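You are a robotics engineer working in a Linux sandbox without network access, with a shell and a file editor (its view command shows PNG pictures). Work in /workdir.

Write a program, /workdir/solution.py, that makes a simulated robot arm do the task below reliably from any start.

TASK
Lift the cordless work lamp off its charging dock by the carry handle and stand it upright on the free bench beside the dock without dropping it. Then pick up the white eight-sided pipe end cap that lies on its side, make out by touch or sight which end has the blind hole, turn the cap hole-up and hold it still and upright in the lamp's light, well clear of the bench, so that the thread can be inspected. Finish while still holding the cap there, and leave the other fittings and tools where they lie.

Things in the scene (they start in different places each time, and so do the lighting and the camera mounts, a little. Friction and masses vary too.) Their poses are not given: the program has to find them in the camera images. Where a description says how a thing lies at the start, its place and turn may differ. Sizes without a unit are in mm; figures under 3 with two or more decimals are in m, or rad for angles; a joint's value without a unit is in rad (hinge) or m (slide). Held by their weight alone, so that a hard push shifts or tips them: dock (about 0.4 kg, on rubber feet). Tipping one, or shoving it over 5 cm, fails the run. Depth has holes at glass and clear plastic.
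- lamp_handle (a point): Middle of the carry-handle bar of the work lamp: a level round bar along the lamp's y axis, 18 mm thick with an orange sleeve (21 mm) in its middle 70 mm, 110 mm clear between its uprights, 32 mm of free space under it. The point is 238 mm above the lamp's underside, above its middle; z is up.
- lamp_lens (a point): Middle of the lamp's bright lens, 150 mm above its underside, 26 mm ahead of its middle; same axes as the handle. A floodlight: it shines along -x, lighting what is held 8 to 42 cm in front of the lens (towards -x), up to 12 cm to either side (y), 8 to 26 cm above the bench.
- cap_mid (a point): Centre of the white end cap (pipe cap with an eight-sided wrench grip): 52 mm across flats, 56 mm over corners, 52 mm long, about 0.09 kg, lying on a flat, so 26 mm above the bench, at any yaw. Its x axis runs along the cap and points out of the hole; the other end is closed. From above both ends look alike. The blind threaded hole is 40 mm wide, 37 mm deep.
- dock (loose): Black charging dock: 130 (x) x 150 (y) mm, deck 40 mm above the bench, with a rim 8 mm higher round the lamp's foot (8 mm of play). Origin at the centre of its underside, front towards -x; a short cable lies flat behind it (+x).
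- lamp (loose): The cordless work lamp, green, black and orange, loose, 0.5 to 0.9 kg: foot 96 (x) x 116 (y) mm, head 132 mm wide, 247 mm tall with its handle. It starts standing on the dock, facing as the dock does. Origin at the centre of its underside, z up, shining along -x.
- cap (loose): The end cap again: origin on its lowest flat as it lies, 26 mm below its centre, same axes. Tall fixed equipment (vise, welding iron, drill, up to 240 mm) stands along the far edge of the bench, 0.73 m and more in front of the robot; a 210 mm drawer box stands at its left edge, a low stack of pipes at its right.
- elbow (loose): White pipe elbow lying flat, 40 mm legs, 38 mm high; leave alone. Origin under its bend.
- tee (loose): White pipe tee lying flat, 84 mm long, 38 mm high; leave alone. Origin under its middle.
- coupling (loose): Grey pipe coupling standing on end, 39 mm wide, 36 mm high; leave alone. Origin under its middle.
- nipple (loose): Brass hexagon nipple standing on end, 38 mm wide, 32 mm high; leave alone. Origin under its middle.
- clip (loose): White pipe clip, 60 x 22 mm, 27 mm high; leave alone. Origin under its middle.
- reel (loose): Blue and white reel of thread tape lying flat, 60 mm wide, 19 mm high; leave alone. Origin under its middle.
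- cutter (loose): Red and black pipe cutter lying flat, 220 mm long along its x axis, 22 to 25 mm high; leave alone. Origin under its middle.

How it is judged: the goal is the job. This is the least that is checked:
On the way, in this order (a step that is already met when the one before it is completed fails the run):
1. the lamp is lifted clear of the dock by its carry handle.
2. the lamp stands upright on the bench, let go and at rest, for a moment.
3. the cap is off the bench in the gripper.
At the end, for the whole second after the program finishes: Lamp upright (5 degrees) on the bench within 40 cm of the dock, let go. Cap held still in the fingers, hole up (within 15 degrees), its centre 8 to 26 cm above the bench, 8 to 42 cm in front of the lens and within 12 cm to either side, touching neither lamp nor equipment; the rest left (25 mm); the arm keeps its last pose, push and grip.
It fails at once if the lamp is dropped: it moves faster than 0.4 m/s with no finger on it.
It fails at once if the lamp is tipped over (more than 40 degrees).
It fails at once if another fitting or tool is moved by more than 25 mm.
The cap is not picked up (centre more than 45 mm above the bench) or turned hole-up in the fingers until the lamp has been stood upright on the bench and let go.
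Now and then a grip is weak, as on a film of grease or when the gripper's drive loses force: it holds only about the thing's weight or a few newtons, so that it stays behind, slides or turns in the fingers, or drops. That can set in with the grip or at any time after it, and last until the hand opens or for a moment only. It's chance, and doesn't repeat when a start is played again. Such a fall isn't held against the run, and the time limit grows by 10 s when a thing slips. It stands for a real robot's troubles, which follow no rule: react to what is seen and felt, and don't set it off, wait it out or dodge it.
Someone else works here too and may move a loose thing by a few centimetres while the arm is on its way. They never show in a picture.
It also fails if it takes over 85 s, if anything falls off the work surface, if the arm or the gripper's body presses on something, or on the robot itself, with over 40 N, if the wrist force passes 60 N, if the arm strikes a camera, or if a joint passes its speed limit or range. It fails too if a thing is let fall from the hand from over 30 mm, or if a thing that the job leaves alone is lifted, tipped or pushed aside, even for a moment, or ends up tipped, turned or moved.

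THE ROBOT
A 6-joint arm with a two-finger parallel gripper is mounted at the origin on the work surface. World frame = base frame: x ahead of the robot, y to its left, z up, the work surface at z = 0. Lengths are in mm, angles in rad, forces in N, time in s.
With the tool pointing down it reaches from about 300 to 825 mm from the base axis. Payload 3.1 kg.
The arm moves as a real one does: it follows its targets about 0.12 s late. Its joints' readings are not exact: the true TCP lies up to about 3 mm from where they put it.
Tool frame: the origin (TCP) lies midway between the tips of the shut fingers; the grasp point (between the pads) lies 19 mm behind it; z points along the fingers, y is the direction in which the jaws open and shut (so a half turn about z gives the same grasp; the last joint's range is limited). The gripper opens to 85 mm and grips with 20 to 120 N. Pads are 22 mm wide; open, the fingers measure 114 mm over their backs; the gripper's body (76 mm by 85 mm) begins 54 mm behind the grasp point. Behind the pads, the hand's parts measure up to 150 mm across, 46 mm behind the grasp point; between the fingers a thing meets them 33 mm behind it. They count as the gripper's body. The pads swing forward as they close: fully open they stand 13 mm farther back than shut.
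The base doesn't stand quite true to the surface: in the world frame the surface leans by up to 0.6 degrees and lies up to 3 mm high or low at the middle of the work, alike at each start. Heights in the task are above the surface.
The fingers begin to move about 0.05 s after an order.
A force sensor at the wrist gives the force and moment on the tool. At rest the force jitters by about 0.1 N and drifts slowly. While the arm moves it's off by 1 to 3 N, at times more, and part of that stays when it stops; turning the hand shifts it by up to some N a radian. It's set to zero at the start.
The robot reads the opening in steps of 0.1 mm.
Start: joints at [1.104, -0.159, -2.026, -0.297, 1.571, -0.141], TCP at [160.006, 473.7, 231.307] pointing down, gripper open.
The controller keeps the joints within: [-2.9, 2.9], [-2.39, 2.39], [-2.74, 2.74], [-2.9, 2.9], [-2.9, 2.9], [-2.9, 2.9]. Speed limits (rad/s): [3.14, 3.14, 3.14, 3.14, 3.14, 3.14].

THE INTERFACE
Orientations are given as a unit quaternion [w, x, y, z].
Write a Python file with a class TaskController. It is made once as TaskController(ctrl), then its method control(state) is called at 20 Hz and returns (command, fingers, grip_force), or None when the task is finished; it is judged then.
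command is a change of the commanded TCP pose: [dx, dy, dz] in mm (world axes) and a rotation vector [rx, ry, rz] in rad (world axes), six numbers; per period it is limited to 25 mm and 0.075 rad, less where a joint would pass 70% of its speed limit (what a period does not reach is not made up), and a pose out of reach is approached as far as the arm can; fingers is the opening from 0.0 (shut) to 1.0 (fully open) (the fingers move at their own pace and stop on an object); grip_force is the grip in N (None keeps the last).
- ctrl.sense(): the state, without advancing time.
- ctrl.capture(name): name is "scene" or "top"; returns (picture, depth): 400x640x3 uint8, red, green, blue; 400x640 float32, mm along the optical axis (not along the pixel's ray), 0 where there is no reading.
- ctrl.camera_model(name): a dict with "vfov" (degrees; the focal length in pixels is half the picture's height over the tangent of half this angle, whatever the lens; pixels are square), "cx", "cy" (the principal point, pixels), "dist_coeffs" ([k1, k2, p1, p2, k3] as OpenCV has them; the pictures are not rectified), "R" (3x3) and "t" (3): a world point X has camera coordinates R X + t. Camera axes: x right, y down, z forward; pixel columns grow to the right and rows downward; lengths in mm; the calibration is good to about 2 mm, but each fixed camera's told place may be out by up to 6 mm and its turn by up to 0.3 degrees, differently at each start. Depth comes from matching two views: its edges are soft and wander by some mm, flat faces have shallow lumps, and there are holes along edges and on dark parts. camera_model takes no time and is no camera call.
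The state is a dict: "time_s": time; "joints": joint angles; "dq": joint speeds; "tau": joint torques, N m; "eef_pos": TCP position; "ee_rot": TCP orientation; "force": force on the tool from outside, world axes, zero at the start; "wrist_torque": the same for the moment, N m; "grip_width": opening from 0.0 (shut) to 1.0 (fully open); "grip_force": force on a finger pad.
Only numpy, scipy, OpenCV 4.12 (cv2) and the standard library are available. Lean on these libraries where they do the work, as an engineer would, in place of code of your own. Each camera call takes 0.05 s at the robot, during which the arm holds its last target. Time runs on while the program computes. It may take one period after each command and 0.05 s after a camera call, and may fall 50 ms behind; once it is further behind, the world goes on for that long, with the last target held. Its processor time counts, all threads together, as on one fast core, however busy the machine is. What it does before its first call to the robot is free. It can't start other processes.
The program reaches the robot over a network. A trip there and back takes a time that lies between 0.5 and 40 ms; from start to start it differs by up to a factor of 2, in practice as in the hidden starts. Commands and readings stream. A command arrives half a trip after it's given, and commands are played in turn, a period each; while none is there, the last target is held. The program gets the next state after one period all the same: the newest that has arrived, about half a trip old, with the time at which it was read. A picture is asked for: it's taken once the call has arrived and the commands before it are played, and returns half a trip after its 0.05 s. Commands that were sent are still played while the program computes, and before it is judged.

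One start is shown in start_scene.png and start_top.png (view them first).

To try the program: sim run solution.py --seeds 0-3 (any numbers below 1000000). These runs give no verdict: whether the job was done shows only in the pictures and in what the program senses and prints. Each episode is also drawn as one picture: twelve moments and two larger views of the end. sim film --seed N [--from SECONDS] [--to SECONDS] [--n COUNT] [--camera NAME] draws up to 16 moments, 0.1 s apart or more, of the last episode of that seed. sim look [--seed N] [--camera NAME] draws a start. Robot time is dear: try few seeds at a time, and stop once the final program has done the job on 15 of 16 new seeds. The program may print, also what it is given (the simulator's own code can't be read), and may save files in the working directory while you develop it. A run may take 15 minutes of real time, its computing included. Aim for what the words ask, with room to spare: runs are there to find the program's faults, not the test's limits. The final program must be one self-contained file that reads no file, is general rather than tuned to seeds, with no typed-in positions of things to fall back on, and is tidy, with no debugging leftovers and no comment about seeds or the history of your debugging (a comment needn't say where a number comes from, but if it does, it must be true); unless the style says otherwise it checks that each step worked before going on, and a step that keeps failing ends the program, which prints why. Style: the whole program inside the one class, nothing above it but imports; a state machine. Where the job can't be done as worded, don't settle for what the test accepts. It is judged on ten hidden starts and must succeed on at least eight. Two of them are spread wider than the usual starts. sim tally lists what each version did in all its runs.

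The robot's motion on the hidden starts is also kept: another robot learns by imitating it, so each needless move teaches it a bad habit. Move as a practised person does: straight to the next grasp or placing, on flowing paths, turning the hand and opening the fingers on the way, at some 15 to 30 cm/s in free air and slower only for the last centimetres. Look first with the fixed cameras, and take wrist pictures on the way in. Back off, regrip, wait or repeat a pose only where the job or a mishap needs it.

```bash
cd /workdir; ls -la; sim --help; nproc; python3 -V
```

View /workdir/start_scene.png

View /workdir/start_top.png

```text
total 692
drwxr-xr-x  3 agent agent   4096 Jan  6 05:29 .
drwxr-xr-x 23 root  root    4096 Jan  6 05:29 ..
drwxr-xr-x  2 agent agent   4096 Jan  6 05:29 pics
-rw-r--r--  1 agent agent 360630 Jan  1  1970 start_scene.png
-rw-r--r--  1 agent agent 328623 Jan  1  1970 start_top.png
usage: sim [-h] {run,look,film,tally} ...

positional arguments:
  {run,look,film,tally}

options:
  -h, --help            show this help message and exit
4
Python 3.13.15
```

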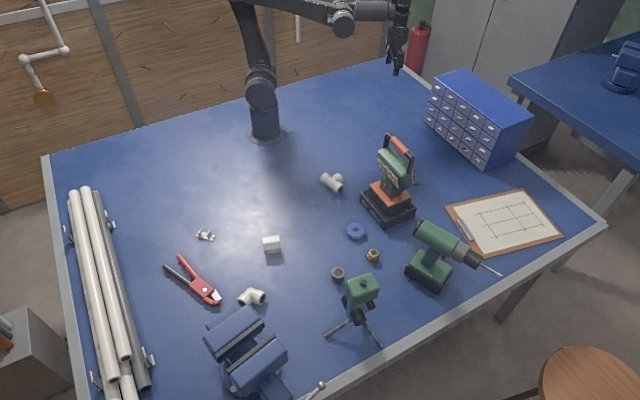

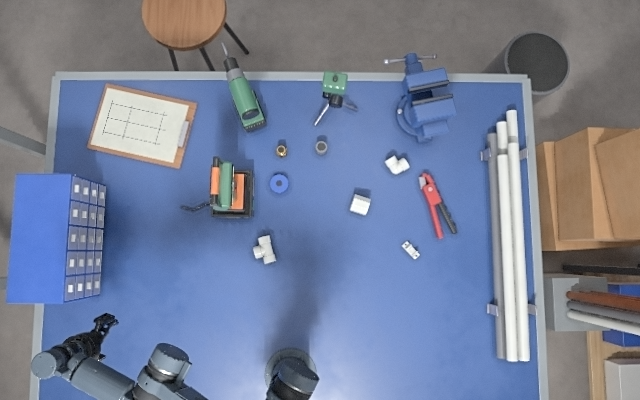

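```bash
cd /workdir; for c in run look film tally; do sim $c --help; done; ls pics; sim tally; python3 -c "import cv2,scipy,numpy;print(cv2.__version__,scipy.__version__,numpy.__version__)"; pip list 2>/dev/null
```

```text
usage: sim run [-h] [--seeds SEEDS] [--film] program

positional arguments:
  program

options:
  -h, --help     show this help message and exit
  --seeds SEEDS
  --film
usage: sim look [-h] [--seed SEED] [--camera CAMERA]

options:
  -h, --help       show this help message and exit
  --seed SEED
  --camera CAMERA
usage: sim film [-h] [--seed SEED] [--from START] [--to STOP] [--n N]
                [--camera CAMERA]

options:
  -h, --help       show this help message and exit
  --seed SEED
  --from START
  --to STOP
  --n N
  --camera CAMERA
usage: sim tally [-h] [program]

positional arguments:
  program

options:
  -h, --help  show this help message and exit
no runs yet
4.12.0 1.16.1 2.3.5
```

```bash
cd /workdir; mkdir -p data; cat > grab.py <<'E'
import numpy as np, pickle, time, os
class TaskController:
    def __init__(s, ctrl):
        s.c=ctrl
    def control(s, st):
        d={'st':st}
        for n in ('scene','top'):
            d[n]=[s.c.capture(n) for _ in range(2)]
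            d[n+'_m']=s.c.camera_model(n)
        print(st, d['scene_m'], d['top_m'])
        k=len(os.listdir('/workdir/data'))
        pickle.dump(d,open('/workdir/data/s%d_%d.pkl'%(time.time()*1000,os.getpid()),'wb'))
        return None
E
time sim run grab.py --seeds 0-1; ls data pics
```

```text
seed 0: ran (1.66 s)
  peaks (forces smoothed over 0.04 s; joint_speed as a share of its limit): {'wrist_N': 0.07, 'joint_speed': 0.0}
  printed:
    {'time_s': 0.0, 'joints': array([ 1.10467329, -0.15849653, -2.0328823 , -0.28928907,  1.57205918,
           -0.14101553]), 'dq': array([ 0.00089405, -0.0017794 , -0.0032898 , -0.00102282, -0.00230127,
           -0.0002811 ]), 'tau': array([ 3.71690759e-03, -2.32244599e+01,  1.82266251e+01, -4.44757226e+00,
           -8.28318549e-04,  1.39607892e-02]), 'eef_pos': array([157.61571022, 470.34292174, 226.05745205]), 'ee_rot': array([ 0.00275385,  0.81220417,  0.58332912, -0.00662867]), 'force': array([0., 0., 0.]), 'wrist_torque': array([-4.20564495e-05, -5.91747680e-04,  3.57954326e-04]), 'grip_force': 0.0, 'grip_width': 0.9997306791569086} {'vfov': 52.2349633171119, 'cx': 319.85022723194555, 'cy': 199.06450121437945, 'dist_coeffs': array([-0.03644673,  0.        ,  0.        ,  0.        ,  0.        ]), 'R': array([[ 0.49026573,  0.8715661 , -0.0034712 ],
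           [ 0.65074857, -0.36869698, -0.66376866],
           [-0.57979808,  0.32316415, -0.74792989]]), 't': array([-200.7740264 , -250.40457847, 1673.77781121])} {'vfov': 50.03659003758746, 'cx': 317.3471879686791, 'cy': 199.73011509238384, 'dist_coeffs': array([-0.03496351,  0.        ,  0.        ,  0.        ,  0.        ]), 'R': array([[-0.00732006, -0.99993963,  0.00819509],
           [-0.99258935,  0.00627168, -0.12135507],
           [ 0.12129635, -0.00902268, -0.99257533]]), 't': array([ -76.88068615,  555.04947782, 1305.74373293])}
seed 1: ran (1.62 s)
  peaks (forces smoothed over 0.04 s; joint_speed as a share of its limit): {'wrist_N': 0.07, 'joint_speed': 0.0}
  printed:
    {'time_s': 0.0, 'joints': array([ 1.10468027, -0.15849013, -2.03289204, -0.28929602,  1.57206115,
           -0.14099707]), 'dq': array([-1.02408438e-03, -4.27251296e-04, -2.88069641e-03,  1.61623073e-05,
            3.03629049e-03,  2.13914506e-03]), 'tau': array([ 1.12598203e-02, -2.32700718e+01,  1.82438407e+01, -4.44240665e+00,
            3.76086860e-02,  3.24388624e-02]), 'eef_pos': array([157.61123288, 470.34266872, 226.05043174]), 'ee_rot': array([ 0.00275519,  0.8122075 ,  0.58332443, -0.00663316]), 'force': array([0., 0., 0.]), 'wrist_torque': array([0.00685869, 0.0045722 , 0.00258443]), 'grip_force': 0.0, 'grip_width': 0.9997306791569086} {'vfov': 52.2349633171119, 'cx': 319.85022723194555, 'cy': 199.06450121437945, 'dist_coeffs': array([-0.03644673,  0.        ,  0.        ,  0.        ,  0.        ]), 'R': array([[ 0.51303508,  0.85836699, -0.0010571 ],
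           [ 0.62588232, -0.37492416, -0.68388829],
           [-0.58742346,  0.35019706, -0.72958597]]), 't': array([-218.60208116, -236.78481434, 1659.09851991])} {'vfov': 50.03659003758746, 'cx': 317.3471879686791, 'cy': 199.73011509238384, 'dist_coeffs': array([-0.03496351,  0.        ,  0.        ,  0.        ,  0.        ]), 'R': array([[-0.02036015, -0.99978466,  0.00401305],
           [-0.99144148,  0.0196722 , -0.12906123],
           [ 0.12895449, -0.00660641, -0.99162851]]), 't': array([ -56.12331212,  550.44320929, 1325.56069108])}
2 run
data:
s1799213394413_889.pkl
s1799213394625_890.pkl

pics:

real	0m5.322s
user	0m0.034s
sys	0m0.004s
```

```bash
cd /workdir; mv data/s*889.pkl data/0.pkl; mv data/s*890.pkl data/1.pkl; for s in $(seq 2 15); do sim run grab.py --seeds $s >/dev/null; mv data/s*_*.pkl data/$s.pkl; done; ls data pics
python3 -c "
import pickle,cv2,numpy as np
for n in ('top','scene'):
  for b in (0,8):
    im=[pickle.load(open(f'data/{i}.pkl','rb'))[n][0][0][:,:,::-1] for i in range(b,b+8)]
    cv2.imwrite(f'{n}{b}.png',np.vstack([np.hstack(im[i:i+2]) for i in range(0,8,2)]))
"
```

View /workdir/top0.png

View /workdir/top8.png

View /workdir/scene0.png

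```text
data:
0.pkl
1.pkl
10.pkl
11.pkl
12.pkl
13.pkl
14.pkl
15.pkl
2.pkl
3.pkl
4.pkl
5.pkl
6.pkl
7.pkl
8.pkl
9.pkl

pics:
```

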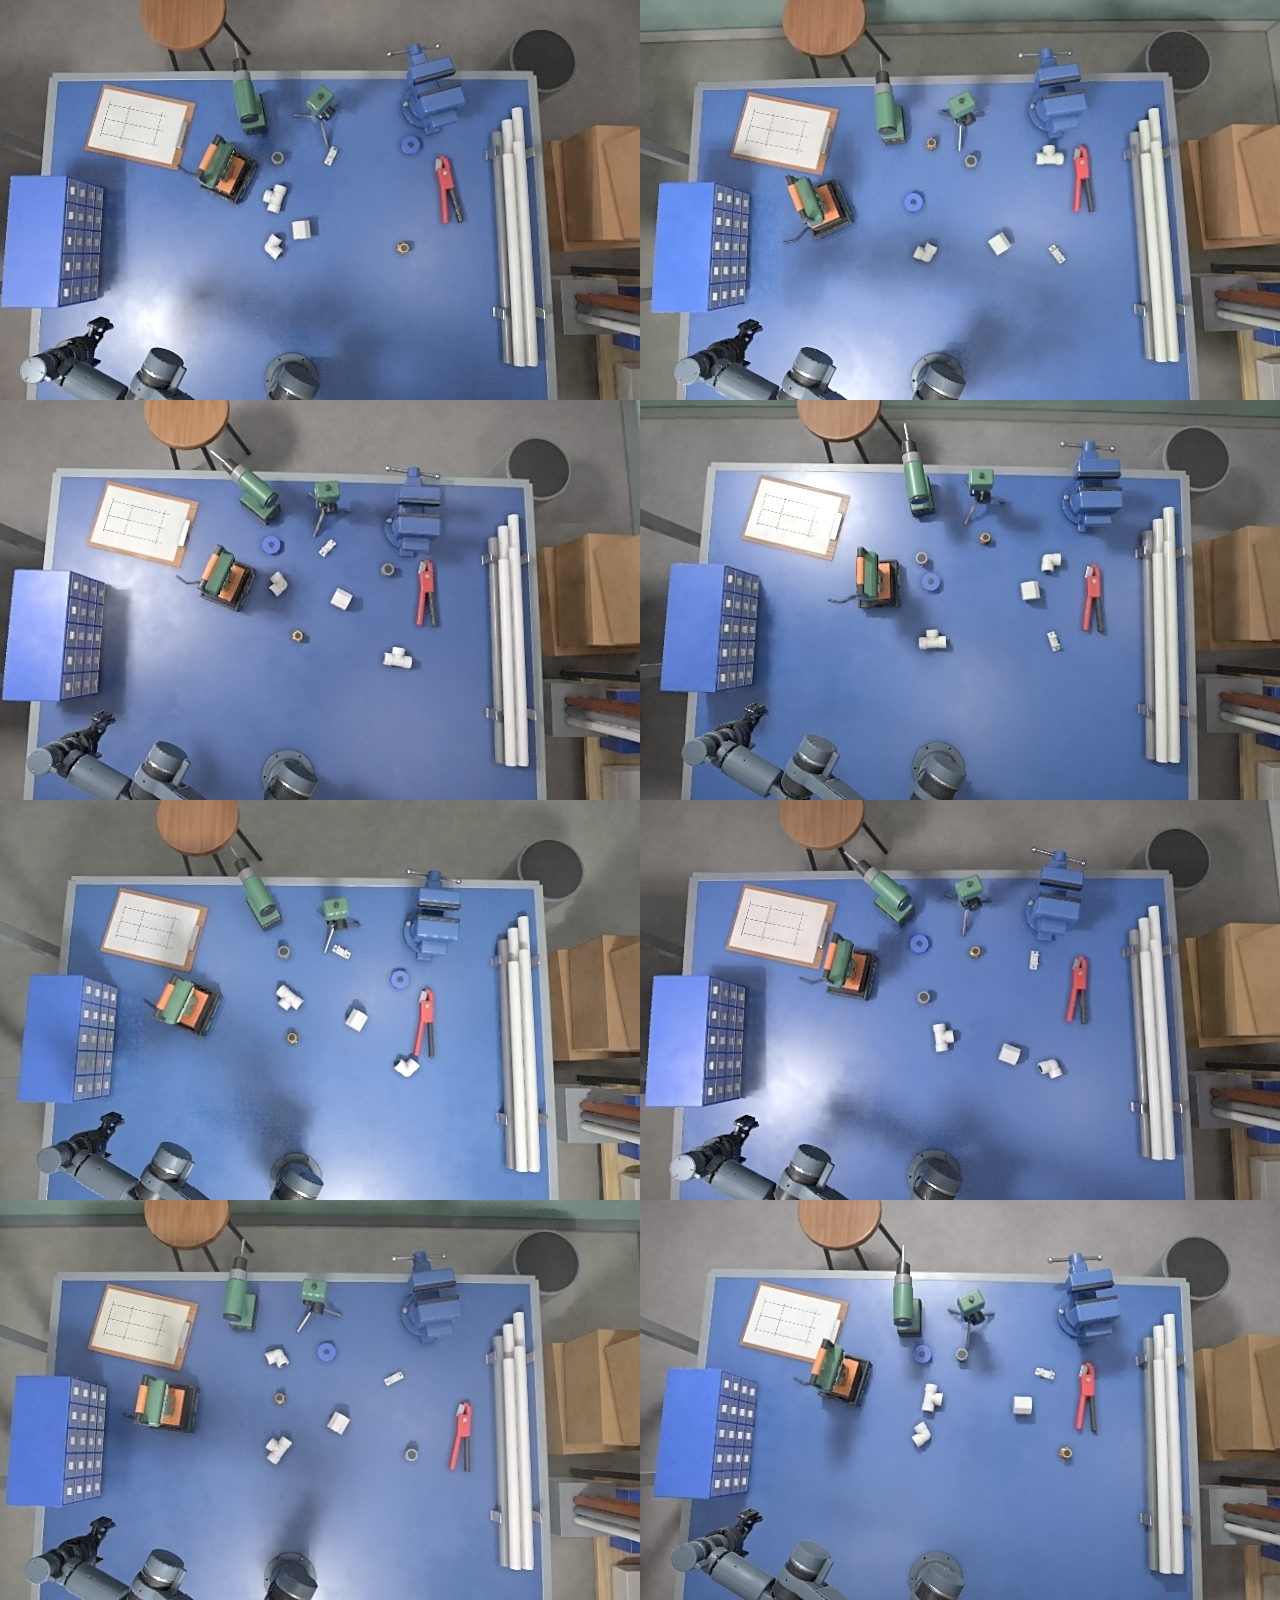

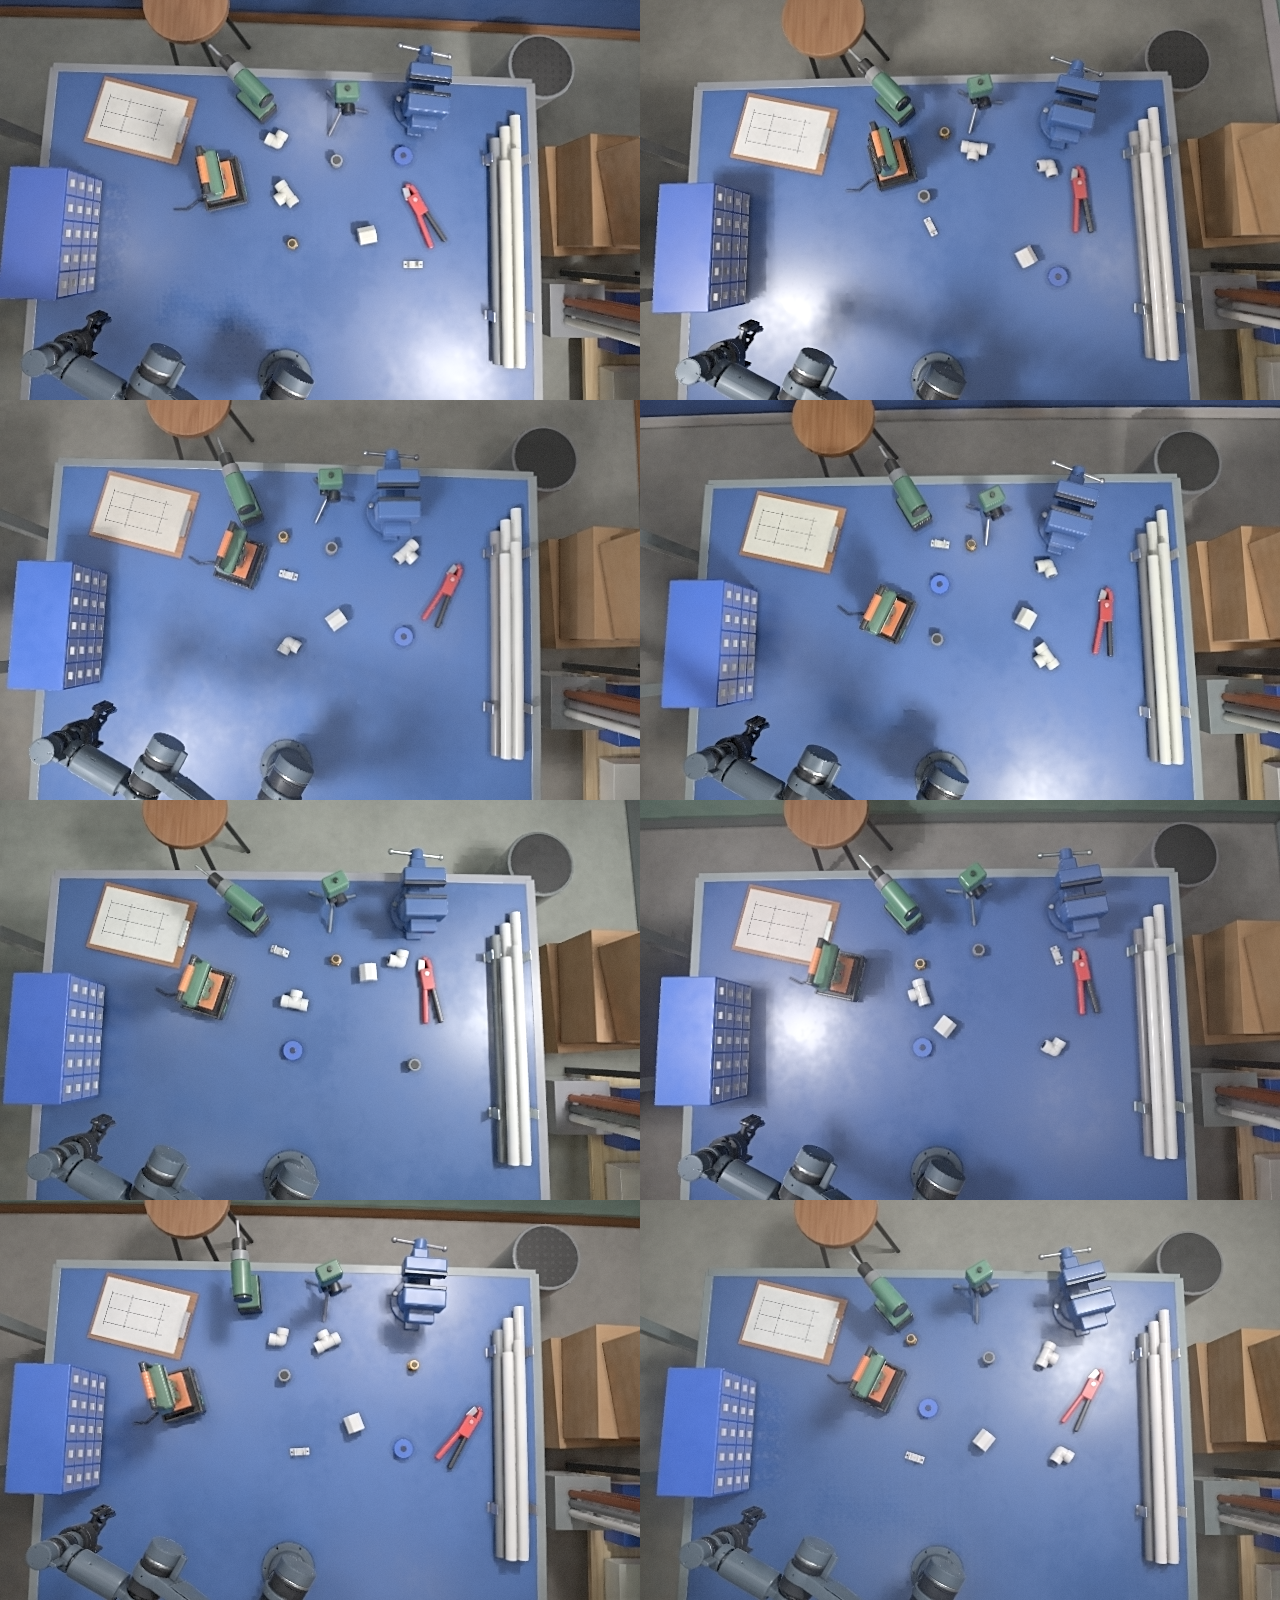

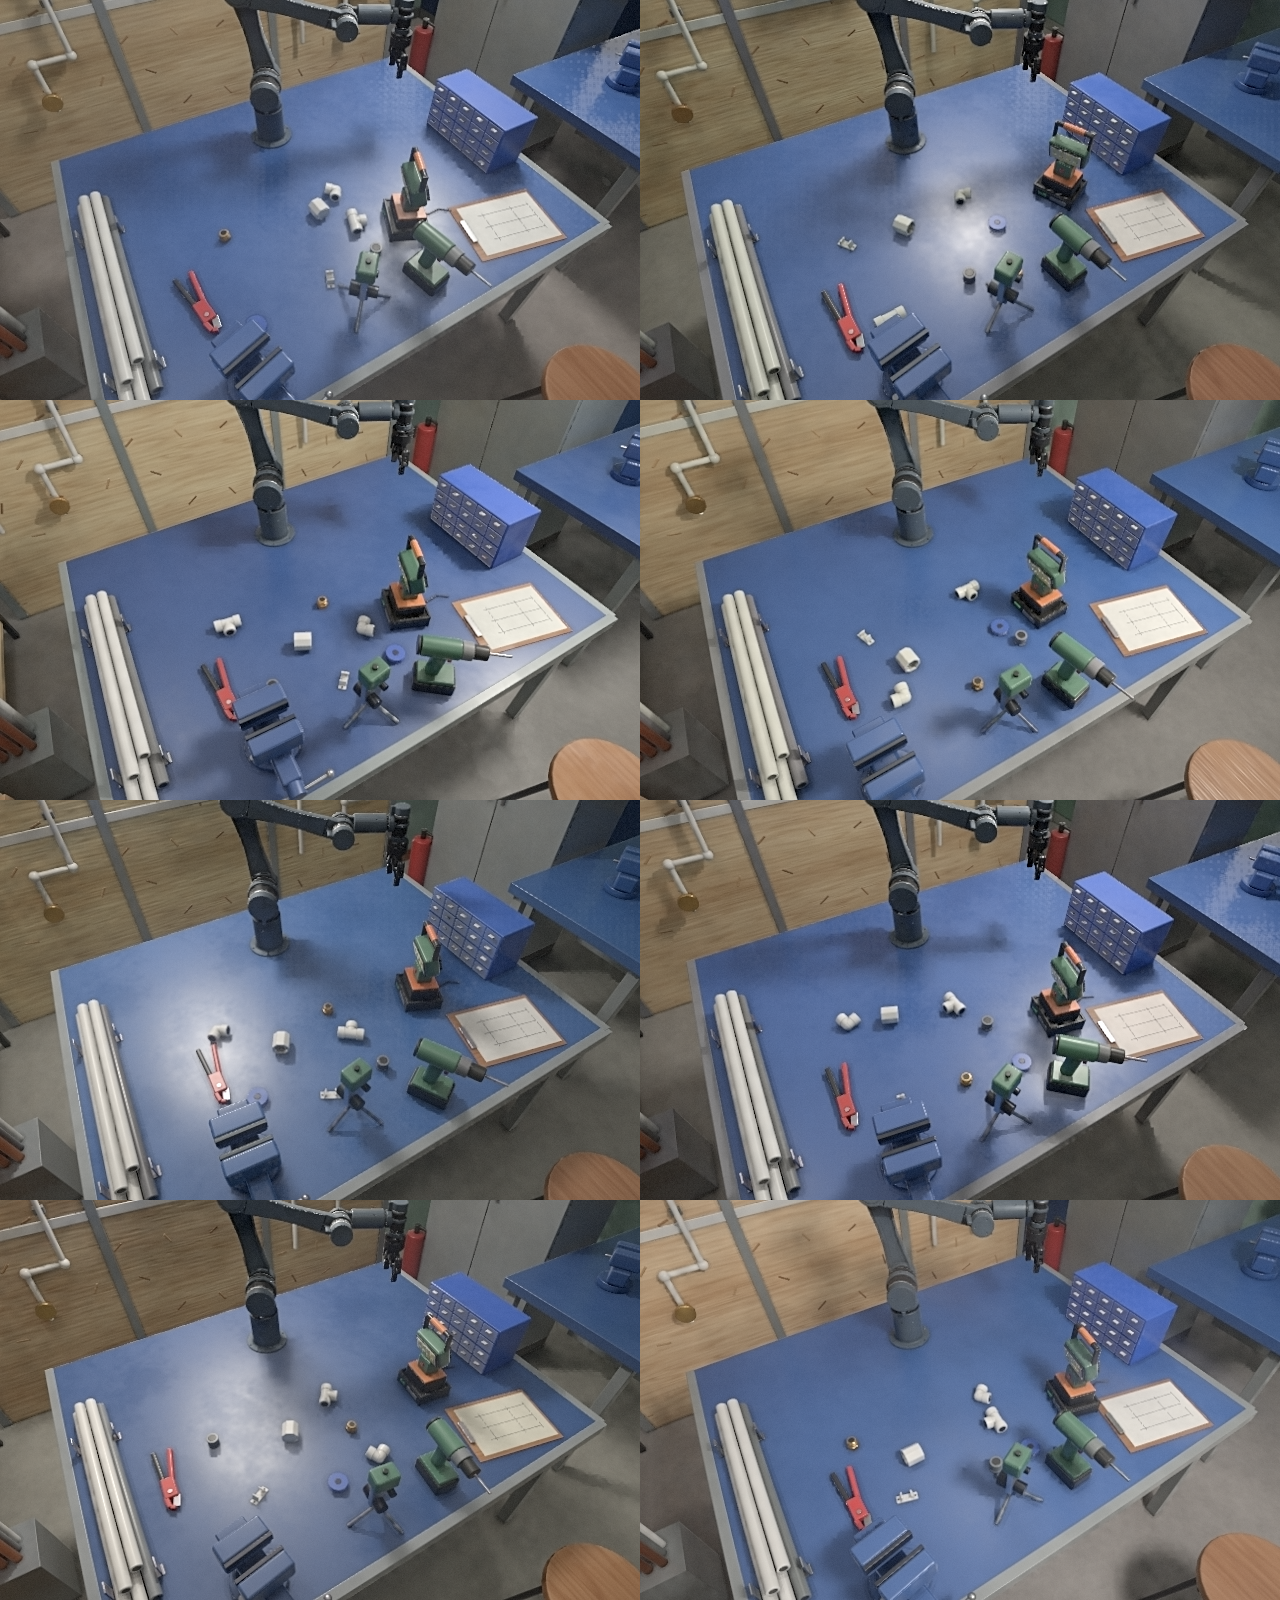

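```bash
cd /workdir; cat > util.py <<'E'
import pickle,cv2,numpy as np
def load(i): return pickle.load(open(f'/workdir/data/{i}.pkl','rb'))
def K(m):
    f=200/np.tan(np.radians(m['vfov'])/2); return np.array([[f,0,m['cx']],[0,f,m['cy']],[0,0,1]])
def cloud(dep,m):
    u,v=np.meshgrid(np.arange(640.),np.arange(400.))
    r=cv2.undistortPoints(np.stack([u,v],-1).reshape(-1,1,2),K(m),m['dist_coeffs']).reshape(400,640,2)
    P=np.dstack([r*dep[...,None],dep]); X=(P-m['t'])@m['R']; X[dep==0]=np.nan; return X
def proj(X,m):
    return cv2.projectPoints(np.asarray(X,float).reshape(-1,3),cv2.Rodrigues(m['R'])[0],m['t'],K(m),m['dist_coeffs'])[0].reshape(-1,2)
E
cat > v1.py <<'E'
from util import *
from scipy import ndimage as ni
rows=[]
for i in range(16):
    d=load(i); m=d['top_m']; im,dep=d['top'][0]; X=cloud(dep,m)
    w=(im.min(2)>120)&(X[...,2]>42)&(X[...,2]<70)&(abs(X[...,1])<400)&(X[...,0]>250)&(X[...,0]<720)
    l,n=ni.label(w); k=np.argmax(np.bincount(l.ravel())[1:])+1
    c=X[l==k].mean(0); c[2]=26
    print(i,c.round(),(l==k).sum(), (-m['R'].T@m['t']).round(), (-d['scene_m']['R'].T@d['scene_m']['t']).round())
    row=[]
    for n in('top','scene'):
        m=d[n+'_m']; im,dep=d[n][0]; X=cloud(dep,m); u,v=proj(c,m)[0].round().astype(int)
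        s=np.s_[v-20:v+20,u-20:u+20]
        z=cv2.applyColorMap(np.clip((np.nan_to_num(X[...,2][s],nan=-10)+10)*3.5,0,255).astype('u1'),cv2.COLORMAP_TURBO)
        row+=[cv2.resize(a,None,fx=5,fy=5,interpolation=0) for a in (im[s][...,::-1],z)]
    rows.append(np.hstack(row))
cv2.imwrite('o.png',np.hstack([np.vstack(rows[:8]),np.vstack(rows[8:])]))
d=load(0);o=[]
for n in('top','scene'):
    X=cloud(d[n][0][1],d[n+'_m']); X2=cloud(d[n][1][1],d[n+'_m'])
    o.append(np.hstack([cv2.applyColorMap(np.clip((np.nan_to_num(a,nan=-20)+15)*8,0,255).astype('u1'),cv2.COLORMAP_TURBO) for a in(X[...,2],X[...,2]-X2[...,2])]))
cv2.imwrite('o2.png',np.vstack(o))
E
python3 v1.py
```

View /workdir/o.png

View /workdir/o2.png

```text
0 [461. -32.  26.] 210 [ 392.  -69. 1364.] [1232. -458. 1085.]
1 [ 408. -198.   26.] 193 [ 374.  -58. 1386.] [1235. -482. 1048.]
2 [ 561. -160.   26.] 197 [ 385.  -42. 1392.] [1251. -451. 1070.]
3 [ 569. -283.   26.] 203 [ 399.  -58. 1391.] [1250. -468. 1072.]
4 [ 496. -181.   26.] 172 [ 376.  -71. 1387.] [1247. -443. 1072.]
5 [ 369. -240.   26.] 130 [ 385.  -47. 1375.] [1238. -471. 1072.]
6 [ 486. -148.   26.] 208 [ 412.  -73. 1378.] [1234. -466. 1078.]
7 [ 541. -255.   26.] 188 [ 373.  -67. 1369.] [1224. -474. 1047.]
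8 [ 440. -249.   26.] 205 [ 405.  -50. 1382.] [1264. -460. 1046.]
9 [ 379. -288.   26.] 182 [ 385.  -59. 1390.] [1239. -451. 1058.]
10 [ 466. -143.   26.] 177 [ 411.  -66. 1394.] [1235. -453. 1069.]
11 [ 492. -268.   26.] 132 [ 382.  -66. 1396.] [1227. -442. 1070.]
12 [ 637. -239.   26.] 171 [ 393.  -49. 1377.] [1238. -453. 1081.]
13 [467. -25.  26.] 214 [ 410.  -61. 1391.] [1257. -459. 1073.]
14 [ 458. -192.   26.] 219 [ 406.  -58. 1382.] [1251. -469. 1064.]
15 [ 416. -141.   26.] 178 [ 382.  -54. 1390.] [1234. -483. 1057.]
```

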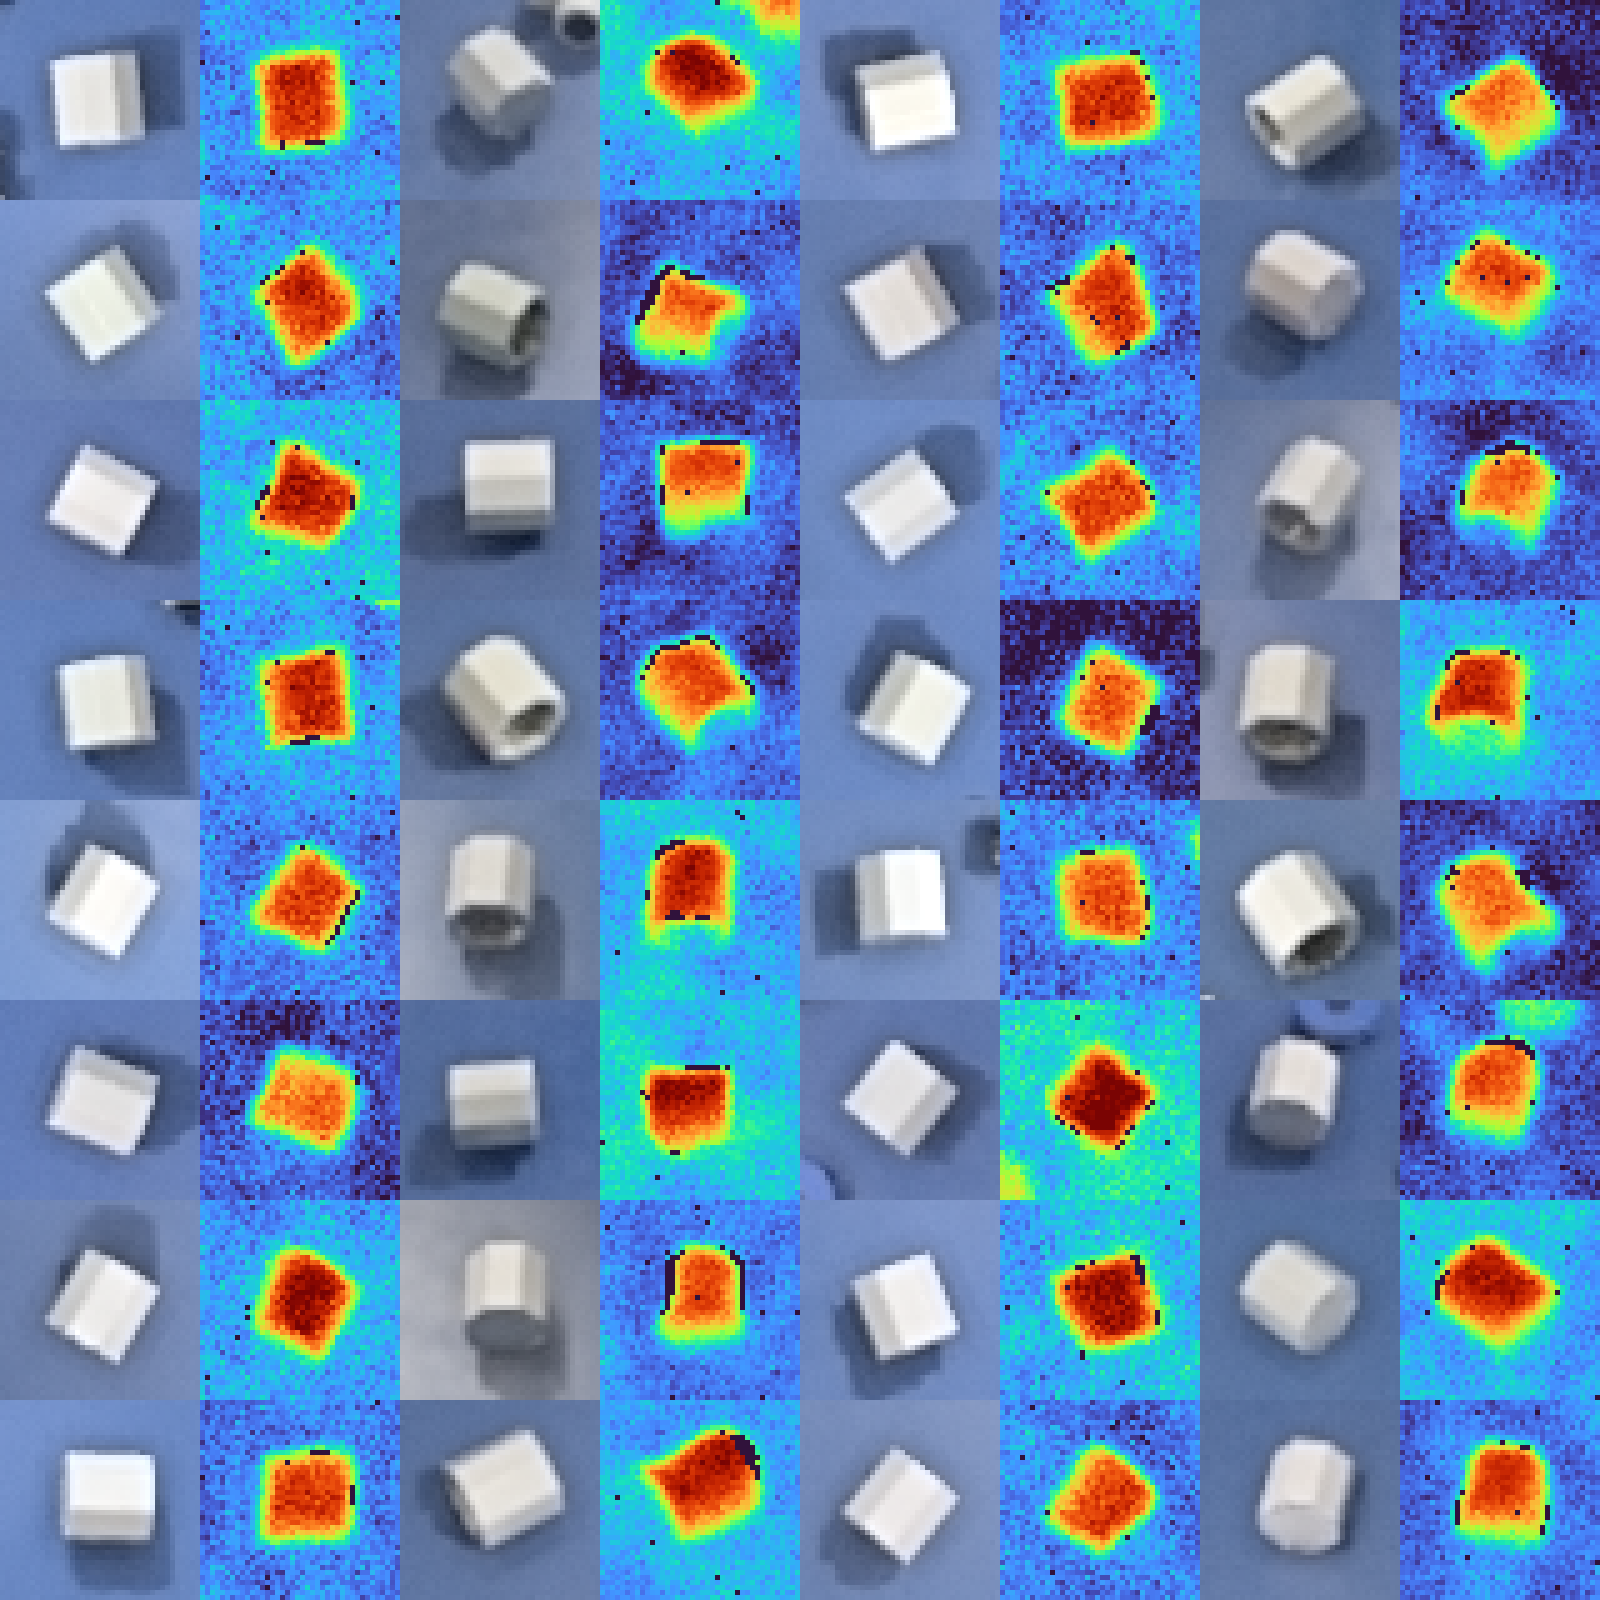

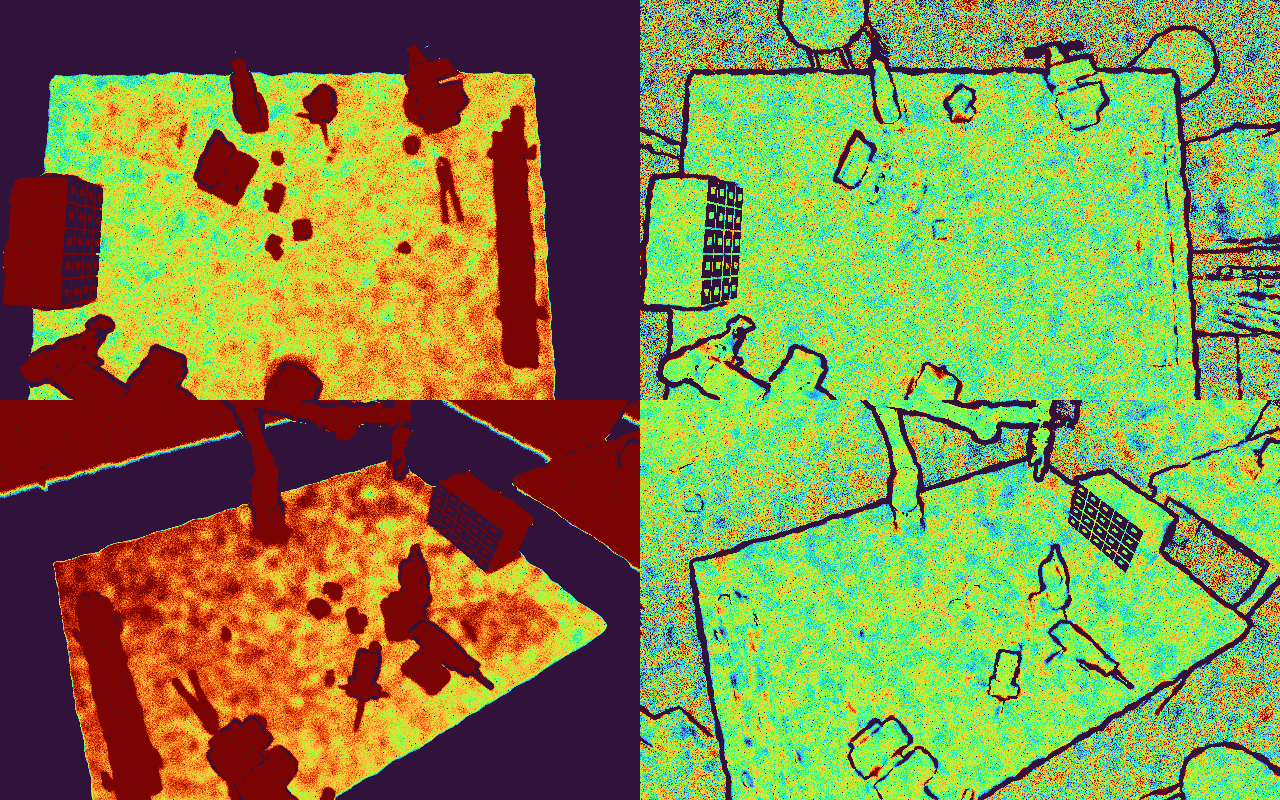

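```bash
cd /workdir; cat > kin.py <<'E'
import numpy as np, pickle
from scipy.spatial.transform import Rotation as R
class TaskController:
    def __init__(s, ctrl):
        s.c=ctrl; s.log=[]; s.pics=[]; s.g=s.run()
    def seg(s,dp,dr,n,f=1.0):
        w=np.sin(np.pi*(np.arange(n)+.5)/n); w/=w.sum()
        for k in w: yield (list(np.r_[dp,dr]*k),f,40)
        for k in range(8): yield ([0]*6,f,40)
        s.pics.append((s.c.sense(),s.c.capture('top'),s.c.capture('scene')))
    def run(s):
        yield from s.seg([200,-100,170],[0,0,-.8],30)
        yield from s.seg([150,-370,0],[0,0,-.44],40,0)
        yield from s.seg([0,0,0],[.5,0,0],15,0.5)
        yield from s.seg([0,0,0],[-.5,0,0],15,0.5)
        yield from s.seg([100,0,-50],[0,-1.57,0],40,.6)
        yield from s.seg([0,0,-110],[0,0,0],20,.6)
        yield from s.seg([-60,0,0],[0,0,.7],20,.6)
    def control(s, st):
        r=next(s.g,None)
        s.log.append((st,r))
        if r is None: pickle.dump((s.log,s.pics,s.c.camera_model('top'),s.c.camera_model('scene')),open('/workdir/kin.pkl','wb'))
        return r
E
sim run kin.py --seeds 1; ls pics
```

```text
seed 1: ran (14.28 s, 0.05 s of it while the program computed)
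  peaks (forces smoothed over 0.04 s; joint_speed as a share of its limit): {'wrist_N': 2.7, 'joint_speed': 0.71}
seed 1 drawn, picture: /workdir/pics/film_17_1.png
1 run
film_17_1.png
```

View /workdir/pics/film_17_1.png

```bash
cd /workdir; cat > fitk.py <<'E'
import pickle,numpy as np,cv2
from scipy.spatial.transform import Rotation as R
from scipy.optimize import least_squares
np.set_printoptions(precision=3,suppress=True,linewidth=200)
log,pics,mt,ms=pickle.load(open('kin.pkl','rb'))
Q=np.array([s['joints'] for s,_ in log]);P=np.array([s['eef_pos'] for s,_ in log]);Rm=R.from_quat([s['ee_rot'] for s,_ in log],scalar_first=True)
for s,_,_ in pics: print(s['time_s'],s['joints'],s['eef_pos'],s['force'],s['wrist_torque'],s['grip_width'],s['grip_force']); 
cv2.imwrite('o.png',np.vstack([np.hstack([p[1][0],p[2][0]])[...,::-1] for p in [pics[i] for i in(1,4,5,6)]]))
import itertools
for sg in itertools.product([1,-1],repeat=5):
    ax=np.array([[0,0,1],[0,sg[0],0],[0,sg[1],0],[0,sg[2],0],[0,0,sg[3]],[0,sg[4],0]])
    for a5,a6 in(([0,0,1],[0,1,0]),([1,0,0],[0,1,0])):
        ax[4]=np.array(a5)*sg[3]
        r=R.identity(len(Q));Rs=[np.tile(np.eye(3),(len(Q),1,1))]
        for j in range(6): r=r*R.from_rotvec(Q[:,j,None]*ax[j]);Rs.append(r.as_matrix())
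        T=r.inv()*Rm; e=(T*T[0].inv()).magnitude().max()
        if e<.02:
            print(ax.tolist(),e,T.mean().as_matrix())
            A=np.concatenate(Rs,2).reshape(-1,21); x=np.linalg.lstsq(A,P.ravel(),rcond=1e-5)[0]; print(x.reshape(7,3),abs(A@x-P.ravel()).max())
print([(round(s['time_s'],2),round(s['grip_width'],3)) for s,_ in log[36:60]])
E
python3 fitk.py
```

View /workdir/o.png

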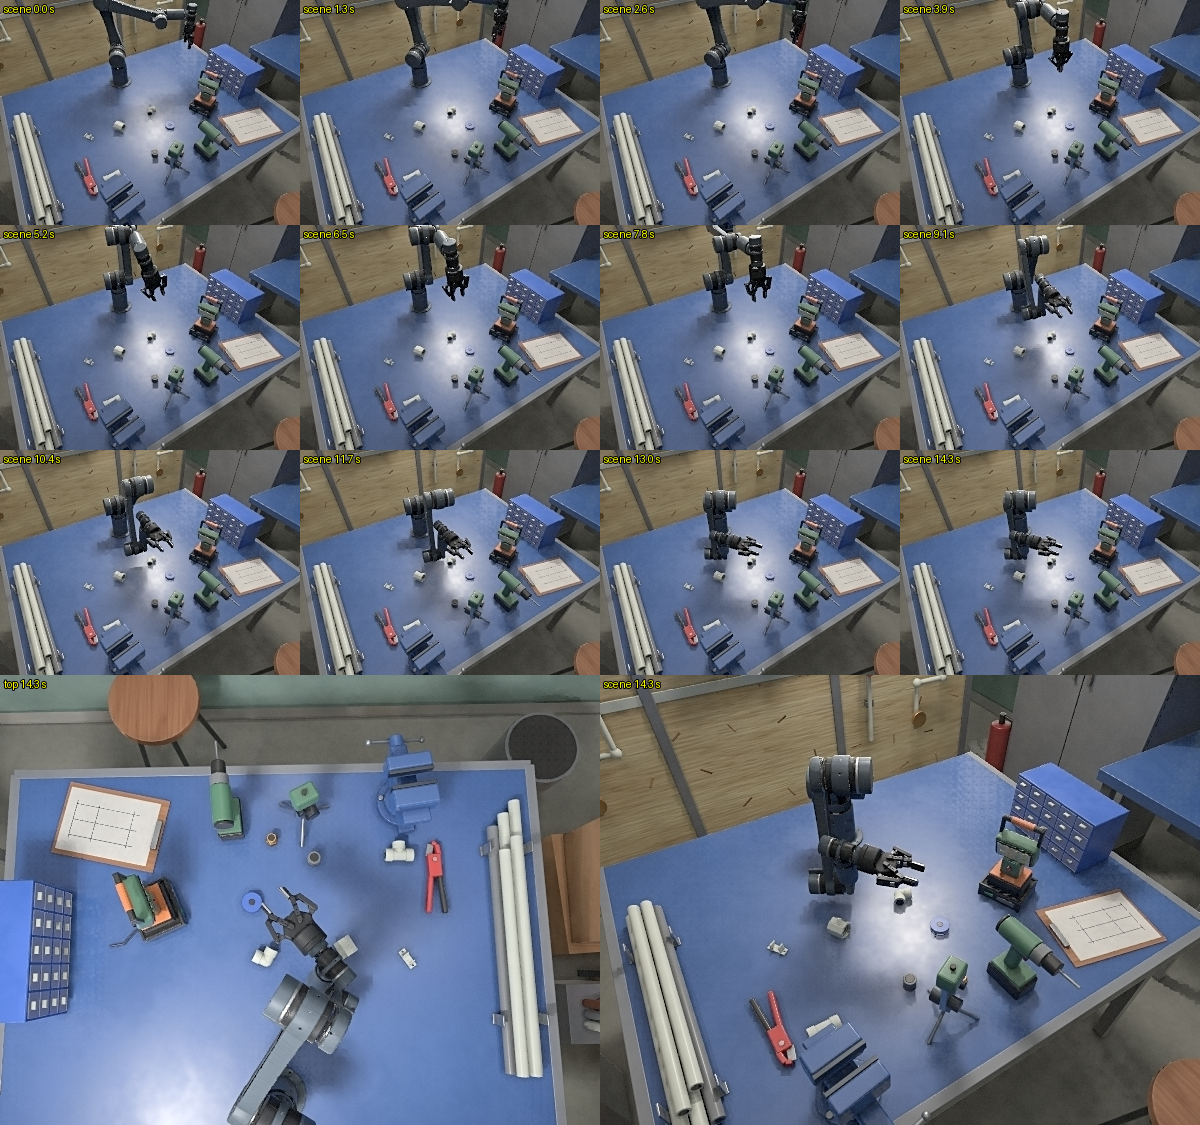

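```text
1.8833 [ 0.665 -0.131 -1.52   0.182  1.569  0.223] [361.249 372.032 401.34 ] [-0.415  0.102  0.094] [-0.01   0.005 -0.007] 0.9997306791569086 0.0
4.4417 [-0.131 -0.157 -1.542  0.186  1.571 -0.136] [509.775   3.552 401.182] [-0.374  0.039 -0.003] [-0.016  0.002 -0.007] 0.0 0.0
5.75 [-0.343 -0.109 -1.474  0.386  2.039 -0.392] [510.298   3.625 401.626] [-0.296  0.279 -0.238] [-0.34   0.004 -0.   ] 0.5007377049180327 0.0
7.0583 [-0.128 -0.155 -1.54   0.187  1.573 -0.137] [510.412   5.394 401.403] [-0.169  0.025 -0.053] [-0.016 -0.004 -0.006] 0.5007377049180327 0.0
9.625 [-0.184  0.649 -2.093 -2.627  1.748 -0.025] [604.42    0.61  355.528] [-0.417 -0.155 -0.07 ] [ 0.004  0.677 -0.003] 0.6001873536299765 0.0
11.1917 [-0.18   1.001 -1.974 -2.861  1.749 -0.025] [604.912   3.39  245.108] [-0.3    0.12  -0.321] [ 0.003  0.683 -0.004] 0.6001873536299765 0.0
12.7583 [-0.553  0.956 -2.067 -2.673  2.806 -0.336] [544.921   4.162 244.257] [-0.284 -0.027 -0.009] [-0.451  0.517 -0.001] 0.6001873536299765 0.0
[[0, 0, 1], [0, 1, 0], [0, -1, 0], [0, 1, 0], [0, 0, 1], [0, -1, 0]] 8.777083671441752e-16 [[ 0. -1.  0.]
 [-0. -0. -1.]
 [ 1.  0. -0.]]
[[   0.      -0.     117.115]
 [   0.      17.573  117.115]
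 [  -0.      17.573  338.05 ]
 [  -0.      17.572  356.35 ]
 [   0.      17.572  103.825]
 [   0.    -116.255  103.825]
 [  -0.    -116.255   -0.   ]] 8.526512829121202e-13
[(1.78, 1.0), (1.83, 1.0), (1.88, 1.0), (2.09, 1.0), (2.14, 0.984), (2.19, 0.909), (2.24, 0.83), (2.29, 0.748), (2.34, 0.663), (2.39, 0.574), (2.44, 0.485), (2.49, 0.393), (2.54, 0.3), (2.59, 0.206), (2.64, 0.113), (2.69, 0.024), (2.74, 0.0), (2.79, 0.0), (2.84, 0.0), (2.89, 0.0), (2.94, 0.0), (2.99, 0.0), (3.04, 0.0), (3.09, 0.0)]
```

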